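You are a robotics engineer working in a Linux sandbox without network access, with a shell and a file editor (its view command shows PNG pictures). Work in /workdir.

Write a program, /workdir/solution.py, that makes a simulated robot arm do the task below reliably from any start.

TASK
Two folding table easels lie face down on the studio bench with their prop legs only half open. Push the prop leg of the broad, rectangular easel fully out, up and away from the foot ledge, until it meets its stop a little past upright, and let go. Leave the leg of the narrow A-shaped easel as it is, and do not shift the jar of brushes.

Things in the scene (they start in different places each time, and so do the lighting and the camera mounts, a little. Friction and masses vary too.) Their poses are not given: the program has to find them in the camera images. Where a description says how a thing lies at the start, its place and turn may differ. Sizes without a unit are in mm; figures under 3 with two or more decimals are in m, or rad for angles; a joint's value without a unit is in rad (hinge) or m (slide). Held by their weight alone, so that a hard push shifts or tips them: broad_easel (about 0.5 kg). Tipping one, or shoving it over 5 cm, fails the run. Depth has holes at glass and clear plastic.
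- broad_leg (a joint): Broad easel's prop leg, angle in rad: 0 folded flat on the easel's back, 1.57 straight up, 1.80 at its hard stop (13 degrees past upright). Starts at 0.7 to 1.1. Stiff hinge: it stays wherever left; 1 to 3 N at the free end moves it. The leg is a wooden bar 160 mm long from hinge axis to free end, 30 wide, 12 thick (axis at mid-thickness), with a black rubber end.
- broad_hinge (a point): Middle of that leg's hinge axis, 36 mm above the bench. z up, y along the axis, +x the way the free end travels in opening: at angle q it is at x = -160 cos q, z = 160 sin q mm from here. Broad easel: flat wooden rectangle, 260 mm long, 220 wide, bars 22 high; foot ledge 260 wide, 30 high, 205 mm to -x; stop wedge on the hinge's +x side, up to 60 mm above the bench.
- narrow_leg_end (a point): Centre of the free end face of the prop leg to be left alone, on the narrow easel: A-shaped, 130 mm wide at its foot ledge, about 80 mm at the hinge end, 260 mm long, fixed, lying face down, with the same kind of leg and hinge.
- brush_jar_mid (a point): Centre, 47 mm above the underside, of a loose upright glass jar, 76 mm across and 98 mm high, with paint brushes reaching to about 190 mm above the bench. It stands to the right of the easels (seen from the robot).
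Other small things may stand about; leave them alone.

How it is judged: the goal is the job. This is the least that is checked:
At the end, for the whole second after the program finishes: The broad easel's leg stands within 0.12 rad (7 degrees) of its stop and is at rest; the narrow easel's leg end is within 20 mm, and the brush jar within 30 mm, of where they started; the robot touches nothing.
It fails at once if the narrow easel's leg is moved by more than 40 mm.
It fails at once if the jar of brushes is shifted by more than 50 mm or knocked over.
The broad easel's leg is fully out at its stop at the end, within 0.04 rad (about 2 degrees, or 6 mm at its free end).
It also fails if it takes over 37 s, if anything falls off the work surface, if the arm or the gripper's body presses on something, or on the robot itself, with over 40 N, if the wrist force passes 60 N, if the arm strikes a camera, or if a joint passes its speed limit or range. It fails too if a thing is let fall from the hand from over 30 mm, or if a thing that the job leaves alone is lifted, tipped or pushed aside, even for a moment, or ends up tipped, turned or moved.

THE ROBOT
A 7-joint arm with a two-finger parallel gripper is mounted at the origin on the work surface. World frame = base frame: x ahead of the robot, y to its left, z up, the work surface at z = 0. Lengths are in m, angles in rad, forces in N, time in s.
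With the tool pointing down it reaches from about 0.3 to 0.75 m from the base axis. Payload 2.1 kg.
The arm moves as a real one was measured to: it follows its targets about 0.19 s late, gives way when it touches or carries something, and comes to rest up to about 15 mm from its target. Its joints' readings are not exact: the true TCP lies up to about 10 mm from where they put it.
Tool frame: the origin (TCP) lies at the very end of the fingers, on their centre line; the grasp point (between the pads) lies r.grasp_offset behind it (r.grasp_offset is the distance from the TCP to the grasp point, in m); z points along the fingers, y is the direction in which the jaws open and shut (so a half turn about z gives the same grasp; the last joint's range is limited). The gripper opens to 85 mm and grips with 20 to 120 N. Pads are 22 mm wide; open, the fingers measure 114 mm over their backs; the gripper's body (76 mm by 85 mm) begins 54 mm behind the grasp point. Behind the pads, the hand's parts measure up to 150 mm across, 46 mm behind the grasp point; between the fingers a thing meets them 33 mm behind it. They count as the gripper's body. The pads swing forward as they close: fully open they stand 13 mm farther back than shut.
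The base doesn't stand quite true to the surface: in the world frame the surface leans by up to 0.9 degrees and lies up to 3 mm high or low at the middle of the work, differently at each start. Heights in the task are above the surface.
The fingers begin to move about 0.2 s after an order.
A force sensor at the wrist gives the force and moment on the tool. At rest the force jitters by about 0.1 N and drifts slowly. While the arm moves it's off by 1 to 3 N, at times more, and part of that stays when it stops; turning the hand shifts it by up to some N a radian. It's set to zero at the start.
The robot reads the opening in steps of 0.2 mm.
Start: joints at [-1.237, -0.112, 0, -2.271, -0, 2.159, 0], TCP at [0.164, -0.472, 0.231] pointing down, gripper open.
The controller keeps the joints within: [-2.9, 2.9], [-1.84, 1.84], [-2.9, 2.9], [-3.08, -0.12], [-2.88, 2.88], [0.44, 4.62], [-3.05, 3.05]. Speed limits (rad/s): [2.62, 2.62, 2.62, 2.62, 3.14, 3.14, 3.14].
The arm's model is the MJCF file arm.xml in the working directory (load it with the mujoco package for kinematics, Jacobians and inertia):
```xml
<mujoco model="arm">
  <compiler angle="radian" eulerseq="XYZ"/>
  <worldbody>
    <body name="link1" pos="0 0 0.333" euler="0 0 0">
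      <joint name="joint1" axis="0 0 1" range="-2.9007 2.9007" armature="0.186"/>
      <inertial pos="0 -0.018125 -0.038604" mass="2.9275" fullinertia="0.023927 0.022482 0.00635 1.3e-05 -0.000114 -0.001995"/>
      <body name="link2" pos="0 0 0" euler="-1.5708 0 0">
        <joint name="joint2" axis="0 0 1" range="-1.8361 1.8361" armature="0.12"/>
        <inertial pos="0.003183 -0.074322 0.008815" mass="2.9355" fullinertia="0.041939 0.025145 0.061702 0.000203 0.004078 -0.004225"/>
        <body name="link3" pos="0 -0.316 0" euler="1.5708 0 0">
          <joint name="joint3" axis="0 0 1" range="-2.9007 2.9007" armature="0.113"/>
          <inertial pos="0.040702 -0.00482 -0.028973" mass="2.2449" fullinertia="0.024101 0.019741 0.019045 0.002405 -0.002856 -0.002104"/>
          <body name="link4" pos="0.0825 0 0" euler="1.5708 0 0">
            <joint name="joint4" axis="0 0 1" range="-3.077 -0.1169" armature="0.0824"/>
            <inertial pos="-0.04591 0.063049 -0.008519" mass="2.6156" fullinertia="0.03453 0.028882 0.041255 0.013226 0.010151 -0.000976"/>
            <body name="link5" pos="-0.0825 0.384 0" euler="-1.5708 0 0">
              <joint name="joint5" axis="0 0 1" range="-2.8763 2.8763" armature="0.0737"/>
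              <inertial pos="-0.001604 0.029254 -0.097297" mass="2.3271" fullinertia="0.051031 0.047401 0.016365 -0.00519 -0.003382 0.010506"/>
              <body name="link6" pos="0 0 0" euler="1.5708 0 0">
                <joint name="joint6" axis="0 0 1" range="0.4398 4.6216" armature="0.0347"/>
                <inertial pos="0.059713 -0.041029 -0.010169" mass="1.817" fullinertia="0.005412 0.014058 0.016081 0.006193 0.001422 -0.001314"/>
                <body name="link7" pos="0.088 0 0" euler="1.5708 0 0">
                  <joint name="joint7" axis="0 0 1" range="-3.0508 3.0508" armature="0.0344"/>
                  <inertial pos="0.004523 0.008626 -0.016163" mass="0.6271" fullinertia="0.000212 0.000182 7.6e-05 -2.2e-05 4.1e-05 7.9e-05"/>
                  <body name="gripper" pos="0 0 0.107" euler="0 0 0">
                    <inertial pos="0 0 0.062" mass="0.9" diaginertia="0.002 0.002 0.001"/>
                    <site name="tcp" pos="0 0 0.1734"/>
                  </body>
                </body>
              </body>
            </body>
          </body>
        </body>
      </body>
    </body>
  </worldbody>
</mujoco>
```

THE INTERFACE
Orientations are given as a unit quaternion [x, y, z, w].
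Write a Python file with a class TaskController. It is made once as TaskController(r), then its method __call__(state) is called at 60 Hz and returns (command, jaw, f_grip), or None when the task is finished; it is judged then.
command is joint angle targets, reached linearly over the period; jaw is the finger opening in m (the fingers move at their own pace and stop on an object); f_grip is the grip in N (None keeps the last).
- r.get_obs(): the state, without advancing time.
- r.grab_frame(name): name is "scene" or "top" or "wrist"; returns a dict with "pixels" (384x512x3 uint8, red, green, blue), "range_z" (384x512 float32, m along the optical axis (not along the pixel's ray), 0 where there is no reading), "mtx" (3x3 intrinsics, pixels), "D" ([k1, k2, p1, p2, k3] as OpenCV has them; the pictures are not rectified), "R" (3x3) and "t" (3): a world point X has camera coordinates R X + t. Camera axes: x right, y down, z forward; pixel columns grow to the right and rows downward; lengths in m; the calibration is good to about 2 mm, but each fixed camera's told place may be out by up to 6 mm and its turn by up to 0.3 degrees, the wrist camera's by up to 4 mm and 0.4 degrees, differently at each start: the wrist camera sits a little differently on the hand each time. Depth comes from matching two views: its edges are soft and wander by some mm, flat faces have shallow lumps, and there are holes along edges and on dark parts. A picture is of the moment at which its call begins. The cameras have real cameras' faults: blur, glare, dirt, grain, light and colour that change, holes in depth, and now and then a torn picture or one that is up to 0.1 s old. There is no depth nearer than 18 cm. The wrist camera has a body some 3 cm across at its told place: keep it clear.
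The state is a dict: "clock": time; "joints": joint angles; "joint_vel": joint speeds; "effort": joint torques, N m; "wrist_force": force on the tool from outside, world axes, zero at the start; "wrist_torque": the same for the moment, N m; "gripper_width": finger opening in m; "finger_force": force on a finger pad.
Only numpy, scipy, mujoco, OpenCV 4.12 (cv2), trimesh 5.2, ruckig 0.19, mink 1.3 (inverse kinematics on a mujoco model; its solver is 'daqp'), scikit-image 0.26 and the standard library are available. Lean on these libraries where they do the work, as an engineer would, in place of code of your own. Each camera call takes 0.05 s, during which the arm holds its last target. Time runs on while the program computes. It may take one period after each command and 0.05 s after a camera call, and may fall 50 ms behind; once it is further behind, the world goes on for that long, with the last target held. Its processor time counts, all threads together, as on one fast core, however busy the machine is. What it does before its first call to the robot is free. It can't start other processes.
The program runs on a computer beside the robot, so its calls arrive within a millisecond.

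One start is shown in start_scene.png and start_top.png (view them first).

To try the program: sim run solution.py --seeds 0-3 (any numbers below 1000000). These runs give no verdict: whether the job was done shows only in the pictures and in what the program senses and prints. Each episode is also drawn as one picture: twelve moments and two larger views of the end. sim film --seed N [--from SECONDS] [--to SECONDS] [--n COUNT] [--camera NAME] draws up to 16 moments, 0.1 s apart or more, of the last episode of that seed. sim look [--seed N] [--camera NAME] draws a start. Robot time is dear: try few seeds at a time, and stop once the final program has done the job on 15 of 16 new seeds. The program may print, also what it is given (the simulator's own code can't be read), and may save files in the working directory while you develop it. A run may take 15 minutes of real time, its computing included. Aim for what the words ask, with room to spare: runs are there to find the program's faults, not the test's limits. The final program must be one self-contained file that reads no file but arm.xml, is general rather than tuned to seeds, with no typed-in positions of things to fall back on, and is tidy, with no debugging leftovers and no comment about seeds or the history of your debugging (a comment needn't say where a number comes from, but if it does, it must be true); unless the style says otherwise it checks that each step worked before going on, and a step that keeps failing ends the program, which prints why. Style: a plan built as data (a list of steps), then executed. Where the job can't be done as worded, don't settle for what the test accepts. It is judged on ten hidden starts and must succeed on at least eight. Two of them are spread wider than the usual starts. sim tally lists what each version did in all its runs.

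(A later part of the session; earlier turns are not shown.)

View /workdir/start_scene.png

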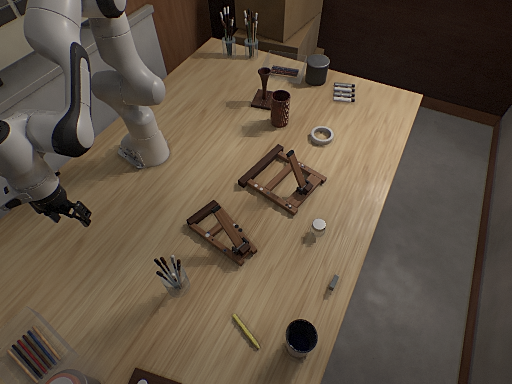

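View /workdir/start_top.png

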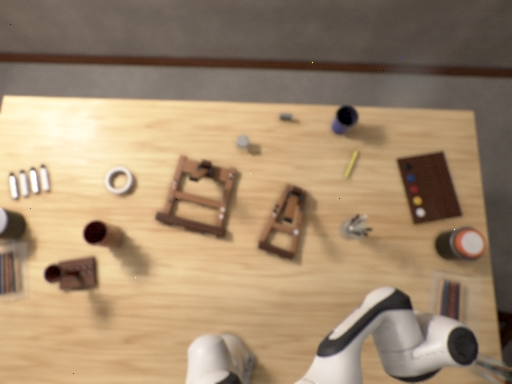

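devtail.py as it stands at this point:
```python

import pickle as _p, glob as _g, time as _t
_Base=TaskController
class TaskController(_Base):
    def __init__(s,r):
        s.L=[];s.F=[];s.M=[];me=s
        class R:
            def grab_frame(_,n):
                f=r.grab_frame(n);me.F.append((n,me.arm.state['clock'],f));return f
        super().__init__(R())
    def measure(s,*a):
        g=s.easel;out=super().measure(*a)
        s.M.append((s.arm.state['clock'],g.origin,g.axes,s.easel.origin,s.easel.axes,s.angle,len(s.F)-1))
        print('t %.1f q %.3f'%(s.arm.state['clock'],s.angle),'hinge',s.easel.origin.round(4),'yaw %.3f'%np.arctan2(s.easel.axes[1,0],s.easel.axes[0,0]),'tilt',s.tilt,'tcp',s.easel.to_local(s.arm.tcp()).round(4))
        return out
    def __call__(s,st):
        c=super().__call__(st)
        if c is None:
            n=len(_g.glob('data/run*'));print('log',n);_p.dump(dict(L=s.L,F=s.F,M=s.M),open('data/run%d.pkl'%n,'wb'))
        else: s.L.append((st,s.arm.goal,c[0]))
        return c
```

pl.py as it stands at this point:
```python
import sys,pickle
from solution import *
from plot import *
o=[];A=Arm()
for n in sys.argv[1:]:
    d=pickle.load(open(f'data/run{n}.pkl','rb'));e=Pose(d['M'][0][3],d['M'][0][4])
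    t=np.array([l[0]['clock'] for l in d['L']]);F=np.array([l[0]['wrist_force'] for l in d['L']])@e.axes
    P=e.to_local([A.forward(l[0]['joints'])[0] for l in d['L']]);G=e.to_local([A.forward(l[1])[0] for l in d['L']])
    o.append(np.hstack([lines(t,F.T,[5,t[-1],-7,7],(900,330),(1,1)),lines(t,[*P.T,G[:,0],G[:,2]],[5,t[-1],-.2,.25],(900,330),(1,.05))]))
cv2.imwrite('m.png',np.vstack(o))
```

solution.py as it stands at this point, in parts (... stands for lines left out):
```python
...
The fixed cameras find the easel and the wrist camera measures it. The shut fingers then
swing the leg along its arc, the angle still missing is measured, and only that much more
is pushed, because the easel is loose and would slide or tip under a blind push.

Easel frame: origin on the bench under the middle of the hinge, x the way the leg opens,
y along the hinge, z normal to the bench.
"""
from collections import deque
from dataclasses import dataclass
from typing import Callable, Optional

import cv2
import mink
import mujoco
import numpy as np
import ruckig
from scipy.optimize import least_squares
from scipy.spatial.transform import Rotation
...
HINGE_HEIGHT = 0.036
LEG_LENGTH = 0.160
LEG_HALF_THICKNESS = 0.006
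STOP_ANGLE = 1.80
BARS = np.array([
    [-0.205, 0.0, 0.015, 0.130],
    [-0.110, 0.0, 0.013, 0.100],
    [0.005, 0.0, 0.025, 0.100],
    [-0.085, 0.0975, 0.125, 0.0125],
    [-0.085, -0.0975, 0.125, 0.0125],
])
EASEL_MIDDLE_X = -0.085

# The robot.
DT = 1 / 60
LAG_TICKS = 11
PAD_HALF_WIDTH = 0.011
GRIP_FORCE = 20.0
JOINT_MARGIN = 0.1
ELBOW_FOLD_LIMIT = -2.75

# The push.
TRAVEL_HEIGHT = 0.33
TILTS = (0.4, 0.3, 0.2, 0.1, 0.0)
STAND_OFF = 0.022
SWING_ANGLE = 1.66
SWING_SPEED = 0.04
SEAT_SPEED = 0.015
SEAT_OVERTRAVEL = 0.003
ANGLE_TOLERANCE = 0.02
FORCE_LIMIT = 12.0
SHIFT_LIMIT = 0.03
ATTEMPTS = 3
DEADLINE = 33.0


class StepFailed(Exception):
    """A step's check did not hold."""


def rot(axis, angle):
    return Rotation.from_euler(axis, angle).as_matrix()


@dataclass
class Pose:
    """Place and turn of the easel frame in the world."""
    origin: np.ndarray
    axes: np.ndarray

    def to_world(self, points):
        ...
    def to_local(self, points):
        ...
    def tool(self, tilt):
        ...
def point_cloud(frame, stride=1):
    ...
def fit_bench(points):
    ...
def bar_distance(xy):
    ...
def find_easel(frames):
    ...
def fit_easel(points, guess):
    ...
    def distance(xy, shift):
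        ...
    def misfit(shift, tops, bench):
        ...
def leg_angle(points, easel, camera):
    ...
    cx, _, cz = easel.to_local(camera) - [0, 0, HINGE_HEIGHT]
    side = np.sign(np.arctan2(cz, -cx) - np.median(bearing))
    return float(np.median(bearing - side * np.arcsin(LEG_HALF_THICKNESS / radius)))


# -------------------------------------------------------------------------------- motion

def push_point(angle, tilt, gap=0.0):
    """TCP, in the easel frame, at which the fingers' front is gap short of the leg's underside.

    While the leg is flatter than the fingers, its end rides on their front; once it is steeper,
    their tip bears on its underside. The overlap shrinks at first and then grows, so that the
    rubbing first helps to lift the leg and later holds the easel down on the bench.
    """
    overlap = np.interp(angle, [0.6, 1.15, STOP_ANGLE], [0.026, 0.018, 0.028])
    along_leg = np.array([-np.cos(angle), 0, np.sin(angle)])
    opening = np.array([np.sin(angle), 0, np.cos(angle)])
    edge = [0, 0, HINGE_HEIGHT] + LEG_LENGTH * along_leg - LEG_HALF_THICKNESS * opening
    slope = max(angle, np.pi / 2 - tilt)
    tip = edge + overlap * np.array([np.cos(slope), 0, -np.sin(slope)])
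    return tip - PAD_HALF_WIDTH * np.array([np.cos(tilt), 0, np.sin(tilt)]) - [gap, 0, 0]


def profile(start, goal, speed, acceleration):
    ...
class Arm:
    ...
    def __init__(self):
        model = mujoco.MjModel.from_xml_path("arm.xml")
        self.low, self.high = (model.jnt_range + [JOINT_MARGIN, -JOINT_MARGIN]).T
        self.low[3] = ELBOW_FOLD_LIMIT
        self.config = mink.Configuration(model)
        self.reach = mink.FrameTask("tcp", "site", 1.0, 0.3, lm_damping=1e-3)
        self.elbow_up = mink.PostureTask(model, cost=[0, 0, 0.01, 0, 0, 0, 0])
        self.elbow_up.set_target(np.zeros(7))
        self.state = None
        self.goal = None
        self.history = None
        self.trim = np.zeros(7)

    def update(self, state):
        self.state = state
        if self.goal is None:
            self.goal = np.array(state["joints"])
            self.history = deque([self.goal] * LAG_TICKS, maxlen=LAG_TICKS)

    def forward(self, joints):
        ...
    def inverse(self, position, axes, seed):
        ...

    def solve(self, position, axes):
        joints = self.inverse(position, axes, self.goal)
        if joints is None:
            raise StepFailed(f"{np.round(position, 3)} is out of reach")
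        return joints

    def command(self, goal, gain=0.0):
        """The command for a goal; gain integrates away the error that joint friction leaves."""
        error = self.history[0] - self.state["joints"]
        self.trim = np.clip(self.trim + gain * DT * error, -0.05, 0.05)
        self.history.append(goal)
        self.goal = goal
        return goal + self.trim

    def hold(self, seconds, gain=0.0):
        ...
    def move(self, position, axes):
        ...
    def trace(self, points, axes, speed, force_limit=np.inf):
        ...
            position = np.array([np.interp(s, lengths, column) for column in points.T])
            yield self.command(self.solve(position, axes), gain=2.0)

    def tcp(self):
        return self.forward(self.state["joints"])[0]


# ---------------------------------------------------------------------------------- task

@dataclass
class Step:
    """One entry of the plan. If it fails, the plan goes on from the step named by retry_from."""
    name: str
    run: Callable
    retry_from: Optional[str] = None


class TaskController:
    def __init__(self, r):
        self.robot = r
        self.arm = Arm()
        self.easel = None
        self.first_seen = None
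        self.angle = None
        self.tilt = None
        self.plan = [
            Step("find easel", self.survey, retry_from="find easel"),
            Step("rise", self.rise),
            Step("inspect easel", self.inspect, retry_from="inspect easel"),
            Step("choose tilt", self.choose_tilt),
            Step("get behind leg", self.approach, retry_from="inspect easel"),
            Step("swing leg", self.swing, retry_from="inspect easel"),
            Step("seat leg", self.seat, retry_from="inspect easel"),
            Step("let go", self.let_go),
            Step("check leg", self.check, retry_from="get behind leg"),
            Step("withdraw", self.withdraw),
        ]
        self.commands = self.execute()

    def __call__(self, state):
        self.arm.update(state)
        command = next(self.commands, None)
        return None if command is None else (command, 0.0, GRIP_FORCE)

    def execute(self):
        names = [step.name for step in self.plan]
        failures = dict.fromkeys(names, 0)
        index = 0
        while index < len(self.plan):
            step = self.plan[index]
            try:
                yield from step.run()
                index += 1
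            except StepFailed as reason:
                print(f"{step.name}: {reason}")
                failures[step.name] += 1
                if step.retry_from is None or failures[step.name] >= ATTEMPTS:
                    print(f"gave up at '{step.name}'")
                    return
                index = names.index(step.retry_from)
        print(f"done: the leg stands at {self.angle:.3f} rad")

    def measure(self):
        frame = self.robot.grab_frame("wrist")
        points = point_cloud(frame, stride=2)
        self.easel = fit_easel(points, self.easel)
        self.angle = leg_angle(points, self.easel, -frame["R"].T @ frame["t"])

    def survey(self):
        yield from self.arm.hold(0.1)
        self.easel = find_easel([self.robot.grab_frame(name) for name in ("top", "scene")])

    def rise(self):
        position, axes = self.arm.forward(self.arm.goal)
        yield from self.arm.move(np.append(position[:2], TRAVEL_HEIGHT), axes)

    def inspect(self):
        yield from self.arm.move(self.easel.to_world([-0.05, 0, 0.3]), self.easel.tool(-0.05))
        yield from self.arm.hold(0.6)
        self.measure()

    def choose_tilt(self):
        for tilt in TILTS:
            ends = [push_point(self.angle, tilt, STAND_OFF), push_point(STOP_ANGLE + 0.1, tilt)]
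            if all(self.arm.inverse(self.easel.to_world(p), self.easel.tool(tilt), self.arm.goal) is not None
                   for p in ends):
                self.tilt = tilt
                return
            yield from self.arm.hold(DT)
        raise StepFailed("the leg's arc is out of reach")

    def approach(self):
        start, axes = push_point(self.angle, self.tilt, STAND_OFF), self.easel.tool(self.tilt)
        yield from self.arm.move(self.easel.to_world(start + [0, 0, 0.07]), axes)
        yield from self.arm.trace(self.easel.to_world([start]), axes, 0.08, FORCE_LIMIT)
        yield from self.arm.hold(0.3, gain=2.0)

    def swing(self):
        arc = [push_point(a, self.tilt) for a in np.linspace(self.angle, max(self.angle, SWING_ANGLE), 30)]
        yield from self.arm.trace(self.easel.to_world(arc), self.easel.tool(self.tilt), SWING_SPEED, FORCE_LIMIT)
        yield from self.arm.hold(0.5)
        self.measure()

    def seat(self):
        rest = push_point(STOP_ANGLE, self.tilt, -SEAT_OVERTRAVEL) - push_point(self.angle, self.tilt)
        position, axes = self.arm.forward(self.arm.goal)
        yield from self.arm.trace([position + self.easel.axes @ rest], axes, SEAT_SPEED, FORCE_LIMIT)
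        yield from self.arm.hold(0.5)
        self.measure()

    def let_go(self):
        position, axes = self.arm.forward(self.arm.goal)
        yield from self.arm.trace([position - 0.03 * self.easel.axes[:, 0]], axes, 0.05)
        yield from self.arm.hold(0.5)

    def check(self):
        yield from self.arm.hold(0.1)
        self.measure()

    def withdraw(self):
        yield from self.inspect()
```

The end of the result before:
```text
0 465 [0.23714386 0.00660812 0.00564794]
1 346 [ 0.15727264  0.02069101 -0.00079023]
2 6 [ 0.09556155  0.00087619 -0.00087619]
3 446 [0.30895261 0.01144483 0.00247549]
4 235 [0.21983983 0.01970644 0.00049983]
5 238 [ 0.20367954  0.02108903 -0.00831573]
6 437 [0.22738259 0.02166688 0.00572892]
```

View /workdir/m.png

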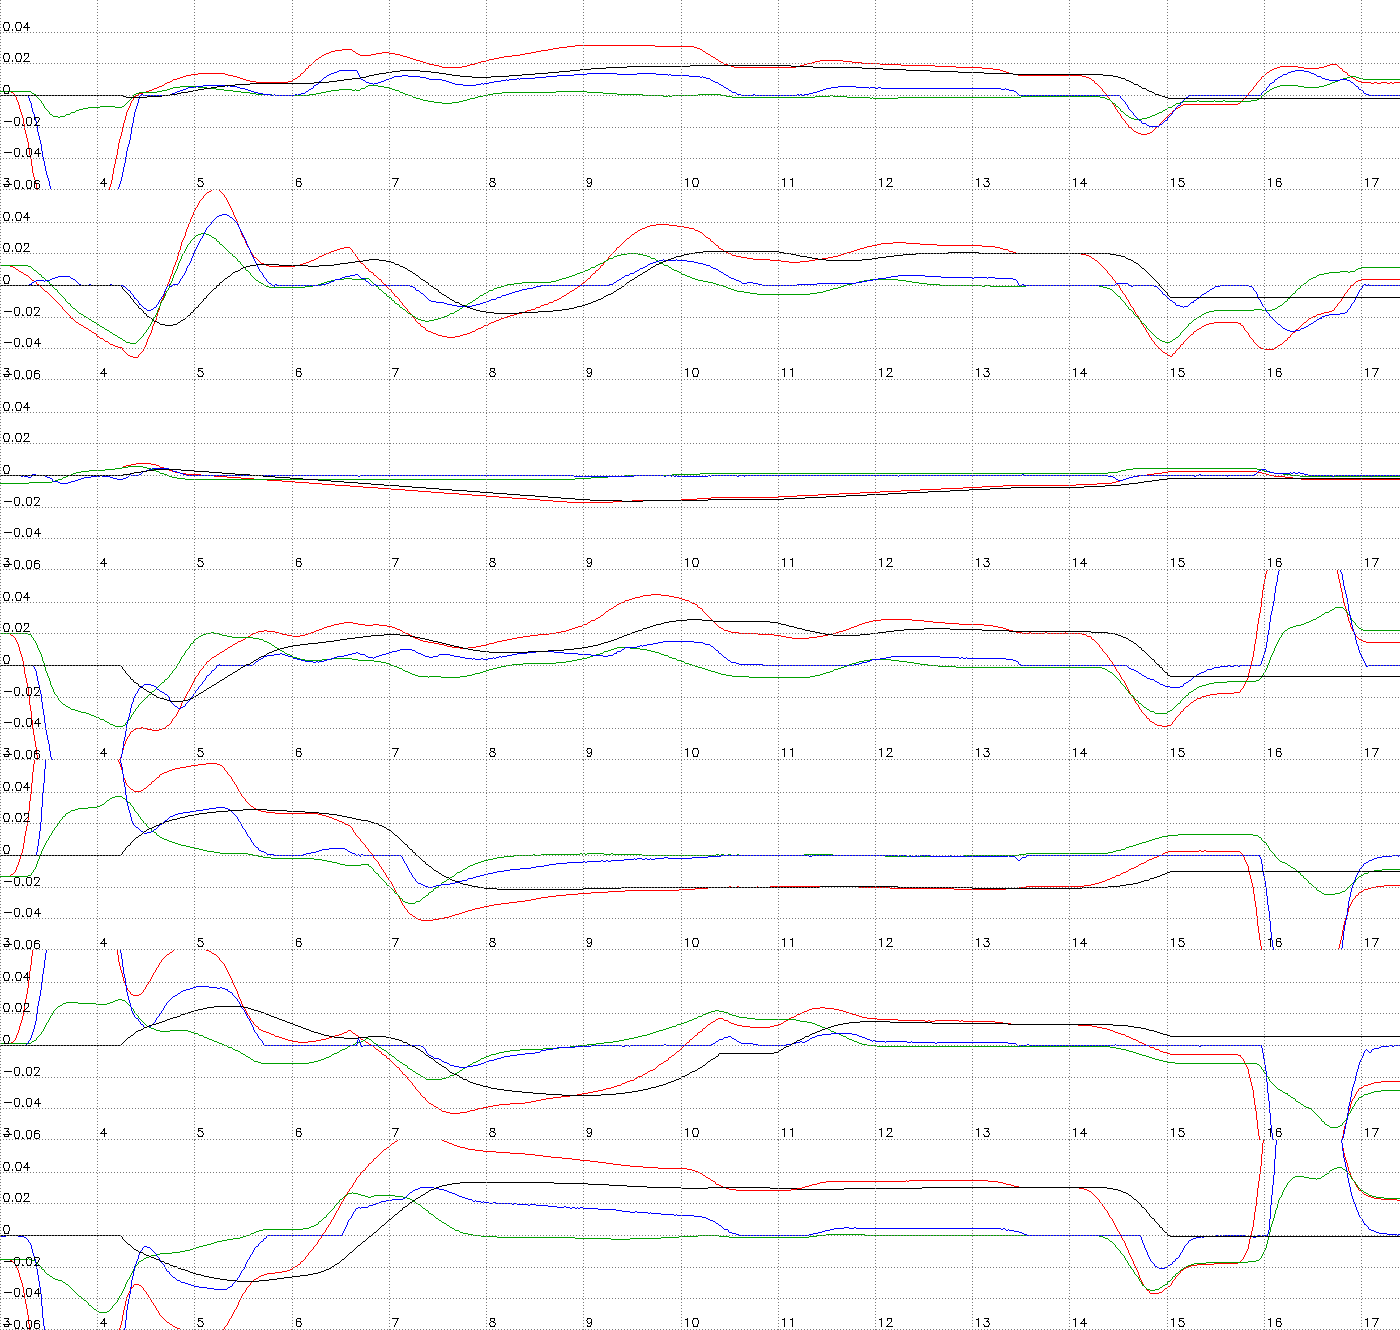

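```bash
cd /workdir; cat > ed.py <<'E'
s=open('solution.py').read()
def rep(a,b):
    global s
    assert s.count(a)==1,a
    s=s.replace(a,b)
def between(a,b,new):
    global s
    i=s.index(a);j=s.index(b,i) if b else len(s)
    s=s[:i]+new+s[j:]
rep("from collections import deque\n","")
rep("from typing import","from functools import partial\nfrom typing import")
between("# The robot.","class StepFailed",'''# The robot.
DT = 1 / 60
LAG = 0.19
DEAD_BAND = np.array([0.008, 0.015, 0.008, 0.015, 0.018, 0.018, 0.020])  # of each joint's friction
PAD_HALF_WIDTH = 0.011
JAW = 0.003
GRIP_FORCE = 20.0
JOINT_MARGIN = 0.1
ELBOW_FOLD_LIMIT = -2.75

# The job.
TRAVEL_HEIGHT = 0.33
VIEWS = (((-0.03, 0, 0.30), -0.05), ((-0.06, 0, 0.28), 0.1), ((-0.09, 0, 0.26), 0.25))  # TCP, tilt
TILTS = (0.4, 0.3, 0.2, 0.1, 0.0)
RUN_UP_ANGLE = 0.16
LIFTED_ANGLE = 1.2
UPRIGHT_ANGLE = 1.65
HOVER = 0.09
BACK_OFF = 0.025
FREE_SPEED = 0.08
SWING_SPEED = 0.035
SEAT_SPEED = 0.015
SEAT_OVERTRAVEL = 0.003
STOP_TOLERANCE = 0.018
FORCE_LIMIT = 12.0
SHIFT_LIMIT = 0.035
ATTEMPTS = 3
LAST_START = 30.0  # no step is begun later than this


''')
between("def push_point","    along_leg",'''def push_point(angle, tilt):
    """TCP, in the easel frame, at which the fingers' front touches the leg's underside.

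    While the leg is flatter than the fingers, its end rides on their front; once it is steeper,
    their tip bears on its underside. The overlap shrinks at first and then grows, so that the
    rubbing first helps to lift the leg and later holds the easel down on the bench.
    """
    overlap = np.interp(angle, [0.6, LIFTED_ANGLE, STOP_ANGLE], [0.030, 0.016, 0.028])
''')
rep(" - [gap, 0, 0]","")
rep('''        self.history = None
        self.trim = np.zeros(7)
''','''        self.expected = None
        self.heading = np.zeros(7)
        self.trim = np.zeros(7)
''')
rep("            self.history = deque([self.goal] * LAG_TICKS, maxlen=LAG_TICKS)\n","            self.expected = self.goal.copy()\n")
between("    def command(","# ---------------------------------------------------------------------------------- task",'''    def command(self, goal, precise=False):
        """The command for a goal, led by the joints' dead band; precise also trims the error left."""
        if precise:
            self.trim = np.clip(self.trim + 2.0 * DT * (self.expected - self.state["joints"]), -0.03, 0.03)
        self.heading = np.clip(self.heading + (goal - self.goal) / 0.001, -1, 1)
        self.expected += (goal - self.expected) * DT / LAG
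        self.goal = goal
        return goal + DEAD_BAND * self.heading + self.trim

    def hold(self, seconds):
        for _ in range(round(seconds / DT)):
            yield self.command(self.goal)

    def move(self, position, axes):
        """A quick move through free space."""
        for joints in profile(self.goal, self.solve(position, axes), 1.2, 3.0):
            yield self.command(joints)

    def trace(self, points, speed, force_limit=np.inf):
        """Follow a line through points with the hand's turn kept; fail if the wrist force grows."""
        start, axes = self.forward(self.goal)
        points = np.vstack([start, points])
        lengths = np.append(0, np.cumsum(np.linalg.norm(np.diff(points, axis=0), axis=1)))
        force_before = np.array(self.state["wrist_force"])
        for (s,) in profile([0.0], lengths[-1:], speed, 4 * speed):
            force = np.linalg.norm(self.state["wrist_force"] - force_before)
            if force > force_limit:
                raise StepFailed(f"the fingers met a force of {force:.0f} N")
            position = np.array([np.interp(s, lengths, column) for column in points.T])
            yield self.command(self.solve(position, axes), precise=True)

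    def shift(self, offset, speed, force_limit=np.inf):
        yield from self.trace([self.forward(self.goal)[0] + offset], speed, force_limit)

    def confirm_arrival(self):
        miss = np.linalg.norm(self.forward(self.state["joints"])[0] - self.forward(self.goal)[0])
        if miss > 0.025:
            raise StepFailed(f"the hand is {1000 * miss:.0f} mm from its target")


''')
between("class TaskController",None,'''class TaskController:
    def __init__(self, r):
        self.robot = r
        self.arm = Arm()
        self.easel = None
        self.first_seen = None
        self.angle = None
        self.tilt = None
        self.at_leg = False
        self.plan = [
            Step("find easel", self.survey, retry_from="find easel"),
            Step("rise", self.rise),
            Step("inspect easel", self.inspect, retry_from="inspect easel"),
            Step("choose tilt", self.choose_tilt),
            Step("get behind leg", self.approach, retry_from="inspect easel"),
            Step("lift leg", partial(self.swing, LIFTED_ANGLE), retry_from="inspect easel"),
            Step("stand leg up", partial(self.swing, UPRIGHT_ANGLE), retry_from="inspect easel"),
            Step("push leg to stop", self.seat, retry_from="inspect easel"),
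            Step("let go", self.let_go),
            Step("check leg", self.check, retry_from="get behind leg"),
        ]
        self.commands = self.execute()

    def __call__(self, state):
        self.arm.update(state)
        command = next(self.commands, None)
        return None if command is None else (command, JAW, GRIP_FORCE)

    def execute(self):
        """Run the plan. After a failed step the hand lets go before it retries or gives up."""
        names = [step.name for step in self.plan]
        failures = dict.fromkeys(names, 0)
        index = 0
        while index < len(self.plan):
            step = self.plan[index]
            try:
                if self.late():
                    raise StepFailed("time is running out")
                yield from step.run()
                index += 1
            except StepFailed as reason:
                print(f"{step.name}: {reason}")
                failures[step.name] += 1
                with suppress(StepFailed):
                    yield from self.let_go()
                if step.retry_from is None or failures[step.name] >= ATTEMPTS or self.late():
                    print(f"gave up at '{step.name}'")
                    return
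                index = names.index(step.retry_from)
        print(f"done: the leg stands at {self.angle:.3f} rad")

    def late(self):
        return self.arm.state["clock"] > LAST_START

    def measure(self):
        """Let the arm settle, then update the easel's pose and the leg's angle from the wrist camera."""
        yield from self.arm.hold(0.45)
        for tries_left in reversed(range(ATTEMPTS)):
            yield from self.arm.hold(0.1)
            frame = self.robot.grab_frame("wrist")
            try:
                points = point_cloud(frame, stride=2)
                self.easel = fit_easel(points, self.easel)
                self.angle = leg_angle(points, self.easel, -frame["R"].T @ frame["t"])
                break
            except StepFailed:
                if not tries_left:
                    raise
        if self.first_seen is None:
            self.first_seen = self.easel.origin
        slid = np.linalg.norm(self.easel.origin - self.first_seen)
        if slid > SHIFT_LIMIT:
            raise StepFailed(f"the easel has slid {1000 * slid:.0f} mm")

    def reachable(self, point, tilt):
        return self.arm.inverse(self.easel.to_world(point), self.easel.tool(tilt), self.arm.goal) is not None

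    def at_stop(self):
        return self.angle > STOP_ANGLE - STOP_TOLERANCE

    def survey(self):
        yield from self.arm.hold(0.1)
        self.easel = find_easel([self.robot.grab_frame(name) for name in ("top", "scene")])

    def rise(self):
        position, axes = self.arm.forward(self.arm.goal)
        yield from self.arm.move(np.append(position[:2], TRAVEL_HEIGHT), axes)
        yield from self.arm.hold(2 * LAG)
        self.arm.confirm_arrival()

    def inspect(self):
        for point, tilt in VIEWS:
            if self.reachable(point, tilt):
                yield from self.arm.move(self.easel.to_world(point), self.easel.tool(tilt))
                yield from self.measure()
                return
        raise StepFailed("the easel is out of reach")

    def choose_tilt(self):
        """Lean the fingers under the leg as far as the arm allows over the whole arc."""
        for tilt in TILTS:
            yield from self.arm.hold(DT)
            start = push_point(self.angle - RUN_UP_ANGLE, tilt)
            hover = start + HOVER * np.array([-np.sin(tilt), 0, np.cos(tilt)])
            if all(self.reachable(p, tilt) for p in (hover, start, push_point(STOP_ANGLE + 0.1, tilt))):
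                self.tilt = tilt
                return
        raise StepFailed("the leg's arc is out of reach")

    def approach(self):
        start = self.easel.to_world(push_point(self.angle - RUN_UP_ANGLE, self.tilt))
        axes = self.easel.tool(self.tilt)
        yield from self.arm.move(start - HOVER * axes[:, 2], axes)
        yield from self.arm.hold(LAG)
        self.at_leg = True
        yield from self.arm.trace([start], FREE_SPEED, FORCE_LIMIT)
        yield from self.arm.hold(LAG)
        self.arm.confirm_arrival()

    def swing(self, target):
        """Push the leg along its arc to the target angle, unless it is as good as there."""
        if self.angle > target - 0.1:
            return
        before = self.angle
        arc = [push_point(angle, self.tilt) for angle in np.linspace(before, target, 7)[1:]]
        yield from self.arm.trace(self.easel.to_world(arc), SWING_SPEED, FORCE_LIMIT)
        yield from self.measure()
        if self.angle < target - 0.25:
            raise StepFailed(f"the leg went from {before:.2f} only to {self.angle:.2f} rad")

    def seat(self):
        """Push on by what the camera says is missing, and by a little more to bear on the stop."""
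        for _ in range(ATTEMPTS):
            missing = push_point(STOP_ANGLE, self.tilt) - push_point(min(self.angle, STOP_ANGLE), self.tilt)
            offset = self.easel.axes @ (missing + [SEAT_OVERTRAVEL, 0, -SEAT_OVERTRAVEL / 2])
            yield from self.arm.shift(offset, SEAT_SPEED, FORCE_LIMIT)
            yield from self.measure()
            if self.at_stop():
                return
            if self.late():
                break
        raise StepFailed(f"the leg is stuck at {self.angle:.2f} rad")

    def let_go(self):
        if self.at_leg:
            self.at_leg = False
            yield from self.arm.shift(-BACK_OFF * self.easel.axes[:, 0], FREE_SPEED)
            yield from self.arm.shift(-HOVER * self.easel.tool(self.tilt)[:, 2], 2 * FREE_SPEED)
            yield from self.arm.hold(2 * LAG)
            self.arm.confirm_arrival()

    def check(self):
        yield from self.measure()
        if not self.at_stop():
            raise StepFailed(f"the leg stands at {self.angle:.3f} rad, short of its stop")
''')
rep("from dataclasses","from contextlib import suppress\nfrom dataclasses")
open('solution.py','w').write(s)
E
python3 ed.py
cat > devtail.py <<'E'

import pickle as _p, glob as _g, time as _t
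_Base=TaskController
class TaskController(_Base):
    def __init__(s,r):
        s.L=[];s.F=[];s.M=[];me=s
        class R:
            def grab_frame(_,n):
                f=r.grab_frame(n);me.F.append((n,me.arm.state['clock'],f));return f
        super().__init__(R())
    def measure(s):
        g=s.easel;yield from super().measure()
        s.M.append((s.arm.state['clock'],g.origin,g.axes,s.easel.origin,s.easel.axes,s.angle,len(s.F)-1))
        print('t %.1f q %.3f'%(s.arm.state['clock'],s.angle),'hinge',s.easel.origin.round(4),'yaw %.3f'%np.arctan2(s.easel.axes[1,0],s.easel.axes[0,0]),'tilt',s.tilt,'tcp mm',(s.easel.to_local(s.arm.forward(s.arm.state['joints'])[0])*1000).round(1))
    def __call__(s,st):
        c=super().__call__(st)
        if c is None:
            s.robot.grab_frame('top');s.robot.grab_frame('scene')
            n=len(_g.glob('data/run*'));print('log',n);_p.dump(dict(L=s.L,F=s.F,M=s.M),open('data/run%d.pkl'%n,'wb'))
        else: s.L.append((st,s.arm.goal,c[0]))
        return c
E
cat > sh.py <<'E'
import sys,pickle
from solution import *
for n in sys.argv[1:]:
    d=pickle.load(open(f'data/run{n}.pkl','rb'));g=Pose(*d['M'][0][1:3]);S=[f for k,_,f in d['F'] if k=='scene']
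    try:
        a=fit_easel(point_cloud(S[0]),g);b=fit_easel(point_cloud(S[-1]),a)
        print(n,'slide mm',(a.to_local(b.origin)[:2]*1000).round(1),'turn deg %.1f'%np.degrees((a.axes.T@b.axes)[1,0]))
    except StepFailed as e:print(n,e)
E
cat solution.py devtail.py > dev.py; sim run dev.py --seeds 1-2; ls data; python3 pl.py 1 2; python3 sh.py 1 2
```

View /workdir/m.png

```text
seed 1: ran (20.42 s, 0.17 s of it while the program computed)
  peaks (forces smoothed over 0.04 s; joint_speed as a share of its limit): {'wrist_N': 3.59, 'joint_speed': 0.37}
  printed:
    t 3.4 q 0.707 hinge [ 0.5379 -0.2392  0.0082] yaw 0.527 tilt None tcp mm [-32.9  18.1 289.5]
    t 10.8 q 1.226 hinge [ 0.532  -0.2364  0.0064] yaw 0.525 tilt 0.4 tcp mm [-65.4  -6.  165.5]
    t 13.6 q 1.639 hinge [ 0.5339 -0.2365  0.0074] yaw 0.527 tilt 0.4 tcp mm [ -6.    1.4 164.7]
    t 16.3 q 1.798 hinge [ 0.5346 -0.2364  0.0076] yaw 0.525 tilt 0.4 tcp mm [ 14.9   0.5 159.8]
    t 19.0 q 1.796 hinge [ 0.533  -0.2397  0.0072] yaw 0.523 tilt 0.4 tcp mm [-43.6   3.1 256.7]
    done: the leg stands at 1.796 rad
    log 2
seed 2: ran (19.16 s, 0.24 s of it while the program computed)
  peaks (forces smoothed over 0.04 s; joint_speed as a share of its limit): {'wrist_N': 2.91, 'joint_speed': 0.47}
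  printed:
    t 3.8 q 0.963 hinge [0.6196 0.0025 0.0054] yaw -0.780 tilt None tcp mm [-51.1  11.4 288.7]
    t 9.8 q 1.264 hinge [0.617  0.0143 0.0084] yaw -0.765 tilt 0.4 tcp mm [-60.2  -6.4 159.4]
    t 12.5 q 1.662 hinge [0.6165 0.0121 0.0076] yaw -0.765 tilt 0.4 tcp mm [ -5.4   3.3 166.9]
    t 15.0 q 1.796 hinge [0.6166 0.0111 0.0073] yaw -0.765 tilt 0.4 tcp mm [ 12.6   2.  162.3]
    t 17.7 q 1.797 hinge [0.6201 0.0096 0.0091] yaw -0.768 tilt 0.4 tcp mm [-50.4   2.2 261.6]
    done: the leg stands at 1.797 rad
    log 1
seed 1 drawn, picture: /workdir/pics/film_9_1.png
seed 2 drawn, picture: /workdir/pics/film_9_2.png
2 run
look0.pkl
run0.pkl
run1.pkl
run2.pkl
start0.pkl
start1.pkl
start2.pkl
start3.pkl
1 slide mm [ 1.1 -0.1] turn deg 0.1
2 slide mm [ 0.2 -0.4] turn deg -0.0
```

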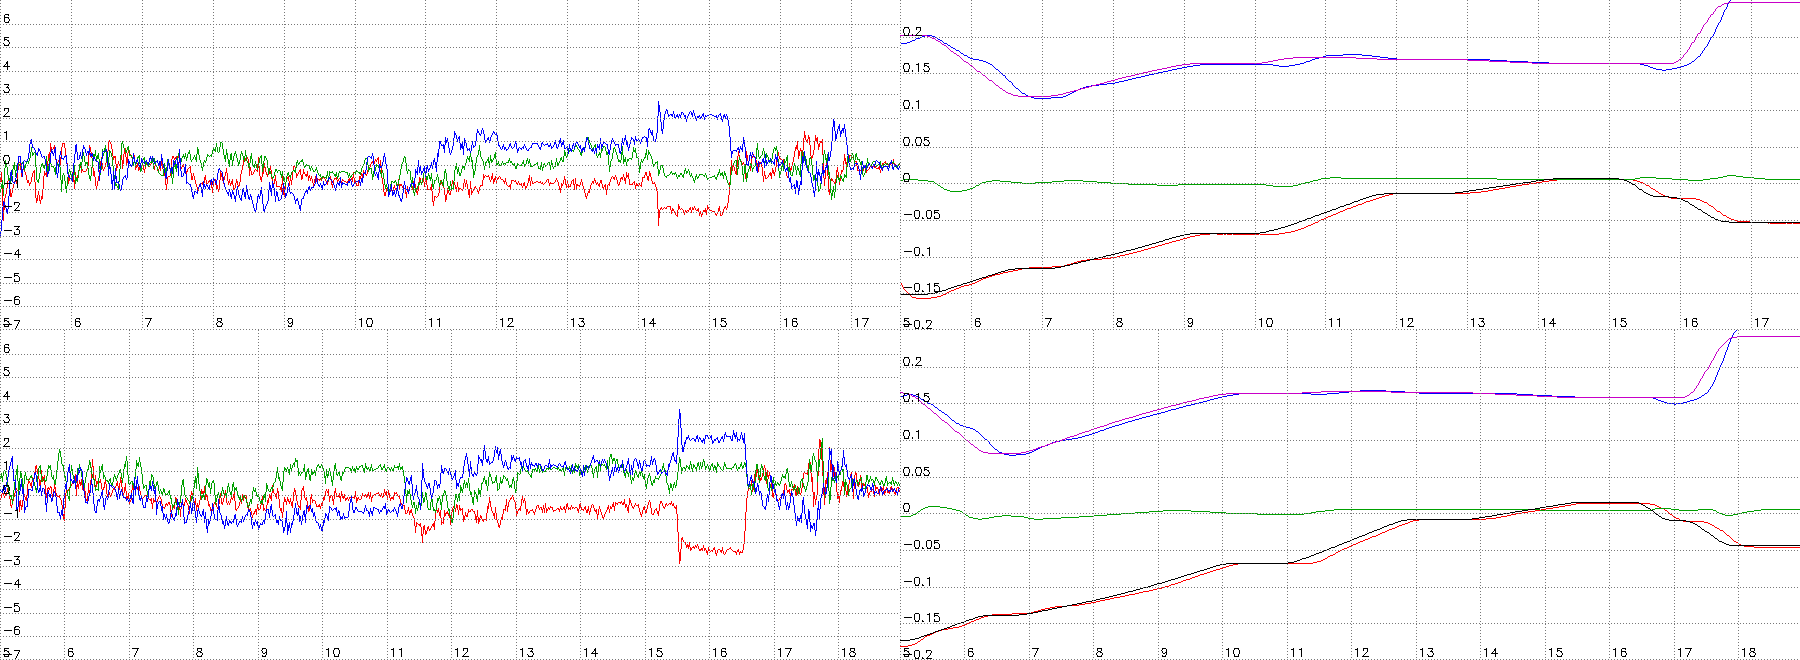

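```bash
cd /workdir; cat > sweep.py <<'E'
from solution import *
import solution,itertools
from multiprocessing import Pool
def one(a):
    x,y,yaw,q=a;Z=rot('z',np.radians(yaw));E=Pose(np.array([x,y,0])+.085*Z[:,0],Z)
    class T(TaskController):
        def survey(s): s.easel=E;yield from s.arm.hold(.1)
        def measure(s):
            yield from s.arm.hold(.6);s.n+=1
            s.angle=q if s.n==1 else min(1.8,min(np.linspace(.5,1.9,141),key=lambda a:np.linalg.norm(E.to_world(push_point(a,s.tilt))-s.arm.forward(s.arm.goal)[0])))
    msg=[];solution.print=msg.append
    c=T(None);c.n=0;J=np.array([-1.237,-.112,0,-2.271,0,2.159,0]);t=0;zmin=9;vmax=0;clear=9;A=Arm()
    while (o:=c(dict(clock=t,joints=J,wrist_force=np.zeros(3)))) is not None:
        vmax=max(vmax,abs(c.arm.goal-J).max()*60);J=c.arm.goal;t+=DT;p=A.forward(J)[0]
        if c.n==0 and t>1:zmin=min(zmin,p[2])
        if c.n==1 and not c.at_leg: clear=min(clear,np.linalg.norm((E.to_local(p)-[-.16*np.cos(q),0,.036+.16*np.sin(q)])[[0,2]]))
    return a,c.tilt,round(t,1),round(zmin,3),round(clear,3),round(vmax,2),msg
if __name__=='__main__':
    R=Pool(4).map(one,list(itertools.product((.4,.5,.6,.65),(-.3,0,.3),(-60,0,60),(.7,1.1))))
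    for r in R:print(*r)
E
OMP_NUM_THREADS=1 python3 sweep.py
```

```text
(0.4, -0.3, -60, 0.7) 0.2 33.4 0.3 0.04 1.2 ['check leg: the leg stands at 1.490 rad, short of its stop', 'check leg: the leg stands at 1.490 rad, short of its stop', 'lift leg: time is running out', "gave up at 'lift leg'"]
(0.4, -0.3, -60, 1.1) 0.3 32.9 0.3 0.058 1.2 ['check leg: the leg stands at 1.450 rad, short of its stop', 'check leg: the leg stands at 1.450 rad, short of its stop', 'push leg to stop: time is running out', "gave up at 'push leg to stop'"]
(0.4, -0.3, 0, 0.7) 0.3 33.5 0.3 0.036 1.2 ['check leg: the leg stands at 1.450 rad, short of its stop', 'check leg: the leg stands at 1.450 rad, short of its stop', 'lift leg: time is running out', "gave up at 'lift leg'"]
(0.4, -0.3, 0, 1.1) 0.4 33.2 0.3 0.054 1.2 ['check leg: the leg stands at 1.410 rad, short of its stop', 'check leg: the leg stands at 1.410 rad, short of its stop', 'push leg to stop: time is running out', "gave up at 'push leg to stop'"]
(0.4, -0.3, 60, 0.7) 0.4 34.2 0.3 0.053 1.2 ['check leg: the leg stands at 1.410 rad, short of its stop', 'check leg: the leg stands at 1.410 rad, short of its stop', 'lift leg: time is running out', "gave up at 'lift leg'"]
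(0.4, -0.3, 60, 1.1) 0.4 33.7 0.3 0.07 1.2 ['check leg: the leg stands at 1.410 rad, short of its stop', 'check leg: the leg stands at 1.410 rad, short of its stop', 'push leg to stop: time is running out', "gave up at 'push leg to stop'"]
(0.4, 0, -60, 0.7) None 3.4 0.3 0.186 1.2 ["choose tilt: the leg's arc is out of reach", "gave up at 'choose tilt'"]
(0.4, 0, -60, 1.1) 0.0 34.8 0.3 0.061 1.2 ['check leg: the leg stands at 1.570 rad, short of its stop', 'check leg: the leg stands at 1.570 rad, short of its stop', 'push leg to stop: the leg is stuck at 1.64 rad', "gave up at 'push leg to stop'"]
(0.4, 0, 0, 0.7) None 3.5 0.3 0.186 1.2 ["choose tilt: the leg's arc is out of reach", "gave up at 'choose tilt'"]
(0.4, 0, 0, 1.1) None 3.5 0.3 0.129 1.2 ["choose tilt: the leg's arc is out of reach", "gave up at 'choose tilt'"]
(0.4, 0, 60, 0.7) None 3.7 0.3 0.186 1.2 ["choose tilt: the leg's arc is out of reach", "gave up at 'choose tilt'"]
(0.4, 0, 60, 1.1) 0.0 35.0 0.3 0.061 1.2 ['check leg: the leg stands at 1.570 rad, short of its stop', 'check leg: the leg stands at 1.570 rad, short of its stop', 'push leg to stop: the leg is stuck at 1.64 rad', "gave up at 'push leg to stop'"]
(0.4, 0.3, -60, 0.7) 0.4 34.3 0.3 0.053 1.2 ['check leg: the leg stands at 1.410 rad, short of its stop', 'check leg: the leg stands at 1.410 rad, short of its stop', 'lift leg: time is running out', "gave up at 'lift leg'"]
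(0.4, 0.3, -60, 1.1) 0.4 33.9 0.3 0.07 1.2 ['check leg: the leg stands at 1.410 rad, short of its stop', 'check leg: the leg stands at 1.410 rad, short of its stop', 'push leg to stop: time is running out', "gave up at 'push leg to stop'"]
(0.4, 0.3, 0, 0.7) 0.3 34.4 0.3 0.036 1.2 ['check leg: the leg stands at 1.450 rad, short of its stop', 'check leg: the leg stands at 1.450 rad, short of its stop', 'lift leg: time is running out', "gave up at 'lift leg'"]
(0.4, 0.3, 0, 1.1) 0.4 34.1 0.3 0.054 1.2 ['check leg: the leg stands at 1.410 rad, short of its stop', 'check leg: the leg stands at 1.410 rad, short of its stop', 'push leg to stop: time is running out', "gave up at 'push leg to stop'"]
(0.4, 0.3, 60, 0.7) 0.2 34.5 0.3 0.04 1.2 ['check leg: the leg stands at 1.490 rad, short of its stop', 'check leg: the leg stands at 1.490 rad, short of its stop', 'lift leg: time is running out', "gave up at 'lift leg'"]
(0.4, 0.3, 60, 1.1) 0.3 34.0 0.3 0.058 1.2 ['check leg: the leg stands at 1.450 rad, short of its stop', 'check leg: the leg stands at 1.450 rad, short of its stop', 'push leg to stop: time is running out', "gave up at 'push leg to stop'"]
(0.5, -0.3, -60, 0.7) 0.4 33.8 0.3 0.03 1.2 ['check leg: the leg stands at 1.410 rad, short of its stop', 'check leg: the leg stands at 1.410 rad, short of its stop', 'lift leg: time is running out', "gave up at 'lift leg'"]
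(0.5, -0.3, -60, 1.1) 0.4 33.3 0.3 0.049 1.2 ['check leg: the leg stands at 1.410 rad, short of its stop', 'check leg: the leg stands at 1.410 rad, short of its stop', 'push leg to stop: time is running out', "gave up at 'push leg to stop'"]
(0.5, -0.3, 0, 0.7) 0.4 33.9 0.3 0.03 1.2 ['check leg: the leg stands at 1.410 rad, short of its stop', 'check leg: the leg stands at 1.410 rad, short of its stop', 'lift leg: time is running out', "gave up at 'lift leg'"]
(0.5, -0.3, 0, 1.1) 0.4 33.4 0.3 0.049 1.2 ['check leg: the leg stands at 1.410 rad, short of its stop', 'check leg: the leg stands at 1.410 rad, short of its stop', 'push leg to stop: time is running out', "gave up at 'push leg to stop'"]
(0.5, -0.3, 60, 0.7) 0.4 34.0 0.3 0.056 1.2 ['check leg: the leg stands at 1.410 rad, short of its stop', 'check leg: the leg stands at 1.410 rad, short of its stop', 'lift leg: time is running out', "gave up at 'lift leg'"]
(0.5, -0.3, 60, 1.1) 0.4 33.6 0.3 0.07 1.2 ['check leg: the leg stands at 1.410 rad, short of its stop', 'check leg: the leg stands at 1.410 rad, short of its stop', 'push leg to stop: time is running out', "gave up at 'push leg to stop'"]
(0.5, 0, -60, 0.7) 0.4 34.0 0.3 0.044 1.2 ['check leg: the leg stands at 1.410 rad, short of its stop', 'check leg: the leg stands at 1.410 rad, short of its stop', 'lift leg: time is running out', "gave up at 'lift leg'"]
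(0.5, 0, -60, 1.1) 0.4 33.5 0.3 0.061 1.2 ['check leg: the leg stands at 1.410 rad, short of its stop', 'check leg: the leg stands at 1.410 rad, short of its stop', 'push leg to stop: time is running out', "gave up at 'push leg to stop'"]
(0.5, 0, 0, 0.7) 0.1 33.9 0.3 0.043 1.2 ['check leg: the leg stands at 1.530 rad, short of its stop', 'check leg: the leg stands at 1.530 rad, short of its stop', 'lift leg: time is running out', "gave up at 'lift leg'"]
(0.5, 0, 0, 1.1) 0.3 33.6 0.3 0.06 1.2 ['check leg: the leg stands at 1.450 rad, short of its stop', 'check leg: the leg stands at 1.450 rad, short of its stop', 'push leg to stop: time is running out', "gave up at 'push leg to stop'"]
(0.5, 0, 60, 0.7) 0.4 34.2 0.3 0.044 1.2 ['check leg: the leg stands at 1.410 rad, short of its stop', 'check leg: the leg stands at 1.410 rad, short of its stop', 'lift leg: time is running out', "gave up at 'lift leg'"]
(0.5, 0, 60, 1.1) 0.4 33.7 0.3 0.061 1.2 ['check leg: the leg stands at 1.410 rad, short of its stop', 'check leg: the leg stands at 1.410 rad, short of its stop', 'push leg to stop: time is running out', "gave up at 'push leg to stop'"]
(0.5, 0.3, -60, 0.7) 0.4 34.2 0.3 0.056 1.2 ['check leg: the leg stands at 1.410 rad, short of its stop', 'check leg: the leg stands at 1.410 rad, short of its stop', 'lift leg: time is running out', "gave up at 'lift leg'"]
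(0.5, 0.3, -60, 1.1) 0.4 33.7 0.3 0.07 1.2 ['check leg: the leg stands at 1.410 rad, short of its stop', 'check leg: the leg stands at 1.410 rad, short of its stop', 'push leg to stop: time is running out', "gave up at 'push leg to stop'"]
(0.5, 0.3, 0, 0.7) 0.4 30.0 0.3 0.03 1.2 ['check leg: the leg stands at 1.410 rad, short of its stop', 'check leg: the leg stands at 1.410 rad, short of its stop', "gave up at 'check leg'"]
(0.5, 0.3, 0, 1.1) 0.4 34.2 0.3 0.049 1.2 ['check leg: the leg stands at 1.410 rad, short of its stop', 'check leg: the leg stands at 1.410 rad, short of its stop', 'push leg to stop: time is running out', "gave up at 'push leg to stop'"]
(0.5, 0.3, 60, 0.7) 0.4 30.1 0.3 0.03 1.2 ['check leg: the leg stands at 1.410 rad, short of its stop', 'check leg: the leg stands at 1.410 rad, short of its stop', "gave up at 'check leg'"]
(0.5, 0.3, 60, 1.1) 0.4 34.3 0.3 0.049 1.2 ['check leg: the leg stands at 1.410 rad, short of its stop', 'check leg: the leg stands at 1.410 rad, short of its stop', 'push leg to stop: time is running out', "gave up at 'push leg to stop'"]
(0.6, -0.3, -60, 0.7) 0.4 34.3 0.3 0.023 1.2 ['check leg: the leg stands at 1.410 rad, short of its stop', 'check leg: the leg stands at 1.410 rad, short of its stop', 'lift leg: time is running out', "gave up at 'lift leg'"]
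(0.6, -0.3, -60, 1.1) 0.4 33.9 0.3 0.043 1.2 ['check leg: the leg stands at 1.410 rad, short of its stop', 'check leg: the leg stands at 1.410 rad, short of its stop', 'push leg to stop: time is running out', "gave up at 'push leg to stop'"]
(0.6, -0.3, 0, 0.7) 0.4 34.5 0.3 0.022 1.2 ['check leg: the leg stands at 1.410 rad, short of its stop', 'check leg: the leg stands at 1.410 rad, short of its stop', 'lift leg: time is running out', "gave up at 'lift leg'"]
(0.6, -0.3, 0, 1.1) 0.4 34.1 0.3 0.043 1.2 ['check leg: the leg stands at 1.410 rad, short of its stop', 'check leg: the leg stands at 1.410 rad, short of its stop', 'push leg to stop: time is running out', "gave up at 'push leg to stop'"]
(0.6, -0.3, 60, 0.7) 0.4 33.8 0.3 0.057 1.2 ['check leg: the leg stands at 1.410 rad, short of its stop', 'check leg: the leg stands at 1.410 rad, short of its stop', 'lift leg: time is running out', "gave up at 'lift leg'"]
(0.6, -0.3, 60, 1.1) 0.4 33.4 0.3 0.069 1.2 ['check leg: the leg stands at 1.410 rad, short of its stop', 'check leg: the leg stands at 1.410 rad, short of its stop', 'push leg to stop: time is running out', "gave up at 'push leg to stop'"]
(0.6, 0, -60, 0.7) 0.4 33.8 0.3 0.037 1.2 ['check leg: the leg stands at 1.410 rad, short of its stop', 'check leg: the leg stands at 1.410 rad, short of its stop', 'lift leg: time is running out', "gave up at 'lift leg'"]
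(0.6, 0, -60, 1.1) 0.4 33.4 0.3 0.053 1.2 ['check leg: the leg stands at 1.410 rad, short of its stop', 'check leg: the leg stands at 1.410 rad, short of its stop', 'push leg to stop: time is running out', "gave up at 'push leg to stop'"]
(0.6, 0, 0, 0.7) 0.4 34.6 0.3 0.03 1.2 ['check leg: the leg stands at 1.410 rad, short of its stop', 'check leg: the leg stands at 1.410 rad, short of its stop', 'lift leg: time is running out', "gave up at 'lift leg'"]
(0.6, 0, 0, 1.1) 0.4 34.1 0.3 0.05 1.2 ['check leg: the leg stands at 1.410 rad, short of its stop', 'check leg: the leg stands at 1.410 rad, short of its stop', 'push leg to stop: time is running out', "gave up at 'push leg to stop'"]
(0.6, 0, 60, 0.7) 0.4 34.0 0.3 0.037 1.2 ['check leg: the leg stands at 1.410 rad, short of its stop', 'check leg: the leg stands at 1.410 rad, short of its stop', 'lift leg: time is running out', "gave up at 'lift leg'"]
(0.6, 0, 60, 1.1) 0.4 33.5 0.3 0.053 1.2 ['check leg: the leg stands at 1.410 rad, short of its stop', 'check leg: the leg stands at 1.410 rad, short of its stop', 'push leg to stop: time is running out', "gave up at 'push leg to stop'"]
(0.6, 0.3, -60, 0.7) 0.4 34.0 0.3 0.057 1.2 ['check leg: the leg stands at 1.410 rad, short of its stop', 'check leg: the leg stands at 1.410 rad, short of its stop', 'lift leg: time is running out', "gave up at 'lift leg'"]
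(0.6, 0.3, -60, 1.1) 0.4 33.6 0.3 0.069 1.2 ['check leg: the leg stands at 1.410 rad, short of its stop', 'check leg: the leg stands at 1.410 rad, short of its stop', 'push leg to stop: time is running out', "gave up at 'push leg to stop'"]
(0.6, 0.3, 0, 0.7) 0.4 30.3 0.3 0.022 1.2 ['check leg: the leg stands at 1.410 rad, short of its stop', 'check leg: the leg stands at 1.410 rad, short of its stop', "gave up at 'check leg'"]
(0.6, 0.3, 0, 1.1) 0.4 34.5 0.3 0.043 1.2 ['check leg: the leg stands at 1.410 rad, short of its stop', 'check leg: the leg stands at 1.410 rad, short of its stop', 'push leg to stop: time is running out', "gave up at 'push leg to stop'"]
(0.6, 0.3, 60, 0.7) 0.4 30.2 0.3 0.023 1.2 ['check leg: the leg stands at 1.410 rad, short of its stop', 'check leg: the leg stands at 1.410 rad, short of its stop', "gave up at 'check leg'"]
(0.6, 0.3, 60, 1.1) 0.4 34.5 0.3 0.043 1.2 ['check leg: the leg stands at 1.410 rad, short of its stop', 'check leg: the leg stands at 1.410 rad, short of its stop', 'push leg to stop: time is running out', "gave up at 'push leg to stop'"]
(0.65, -0.3, -60, 0.7) 0.4 33.9 0.28 0.031 1.2 ['check leg: the leg stands at 1.410 rad, short of its stop', 'check leg: the leg stands at 1.410 rad, short of its stop', 'lift leg: time is running out', "gave up at 'lift leg'"]
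(0.65, -0.3, -60, 1.1) 0.4 33.4 0.28 0.052 1.2 ['check leg: the leg stands at 1.410 rad, short of its stop', 'check leg: the leg stands at 1.410 rad, short of its stop', 'push leg to stop: time is running out', "gave up at 'push leg to stop'"]
(0.65, -0.3, 0, 0.7) 0.4 34.1 0.28 0.031 1.2 ['check leg: the leg stands at 1.410 rad, short of its stop', 'check leg: the leg stands at 1.410 rad, short of its stop', 'lift leg: time is running out', "gave up at 'lift leg'"]
(0.65, -0.3, 0, 1.1) 0.4 33.6 0.28 0.052 1.2 ['check leg: the leg stands at 1.410 rad, short of its stop', 'check leg: the leg stands at 1.410 rad, short of its stop', 'push leg to stop: time is running out', "gave up at 'push leg to stop'"]
(0.65, -0.3, 60, 0.7) 0.4 33.7 0.3 0.054 1.2 ['check leg: the leg stands at 1.410 rad, short of its stop', 'check leg: the leg stands at 1.410 rad, short of its stop', 'lift leg: time is running out', "gave up at 'lift leg'"]
(0.65, -0.3, 60, 1.1) 0.4 33.3 0.3 0.066 1.2 ['check leg: the leg stands at 1.410 rad, short of its stop', 'check leg: the leg stands at 1.410 rad, short of its stop', 'push leg to stop: time is running out', "gave up at 'push leg to stop'"]
(0.65, 0, -60, 0.7) 0.4 33.7 0.3 0.03 1.2 ['check leg: the leg stands at 1.410 rad, short of its stop', 'check leg: the leg stands at 1.410 rad, short of its stop', 'lift leg: time is running out', "gave up at 'lift leg'"]
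(0.65, 0, -60, 1.1) 0.4 33.3 0.3 0.047 1.2 ['check leg: the leg stands at 1.410 rad, short of its stop', 'check leg: the leg stands at 1.410 rad, short of its stop', 'push leg to stop: time is running out', "gave up at 'push leg to stop'"]
(0.65, 0, 0, 0.7) 0.4 34.7 0.3 0.025 1.2 ['check leg: the leg stands at 1.410 rad, short of its stop', 'check leg: the leg stands at 1.410 rad, short of its stop', 'lift leg: time is running out', "gave up at 'lift leg'"]
(0.65, 0, 0, 1.1) 0.4 34.3 0.3 0.046 1.2 ['check leg: the leg stands at 1.410 rad, short of its stop', 'check leg: the leg stands at 1.410 rad, short of its stop', 'push leg to stop: time is running out', "gave up at 'push leg to stop'"]
(0.65, 0, 60, 0.7) 0.4 33.9 0.3 0.03 1.2 ['check leg: the leg stands at 1.410 rad, short of its stop', 'check leg: the leg stands at 1.410 rad, short of its stop', 'lift leg: time is running out', "gave up at 'lift leg'"]
(0.65, 0, 60, 1.1) 0.4 33.5 0.3 0.047 1.2 ['check leg: the leg stands at 1.410 rad, short of its stop', 'check leg: the leg stands at 1.410 rad, short of its stop', 'push leg to stop: time is running out', "gave up at 'push leg to stop'"]
(0.65, 0.3, -60, 0.7) 0.4 33.9 0.3 0.054 1.2 ['check leg: the leg stands at 1.410 rad, short of its stop', 'check leg: the leg stands at 1.410 rad, short of its stop', 'lift leg: time is running out', "gave up at 'lift leg'"]
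(0.65, 0.3, -60, 1.1) 0.4 33.5 0.3 0.066 1.2 ['check leg: the leg stands at 1.410 rad, short of its stop', 'check leg: the leg stands at 1.410 rad, short of its stop', 'push leg to stop: time is running out', "gave up at 'push leg to stop'"]
(0.65, 0.3, 0, 0.7) 0.4 34.8 0.28 0.031 1.2 ['check leg: the leg stands at 1.410 rad, short of its stop', 'check leg: the leg stands at 1.410 rad, short of its stop', 'lift leg: time is running out', "gave up at 'lift leg'"]
(0.65, 0.3, 0, 1.1) 0.4 34.3 0.28 0.052 1.2 ['check leg: the leg stands at 1.410 rad, short of its stop', 'check leg: the leg stands at 1.410 rad, short of its stop', 'push leg to stop: time is running out', "gave up at 'push leg to stop'"]
(0.65, 0.3, 60, 0.7) 0.4 34.6 0.28 0.031 1.2 ['check leg: the leg stands at 1.410 rad, short of its stop', 'check leg: the leg stands at 1.410 rad, short of its stop', 'lift leg: time is running out', "gave up at 'lift leg'"]
(0.65, 0.3, 60, 1.1) 0.4 34.1 0.28 0.052 1.2 ['check leg: the leg stands at 1.410 rad, short of its stop', 'check leg: the leg stands at 1.410 rad, short of its stop', 'push leg to stop: time is running out', "gave up at 'push leg to stop'"]
```

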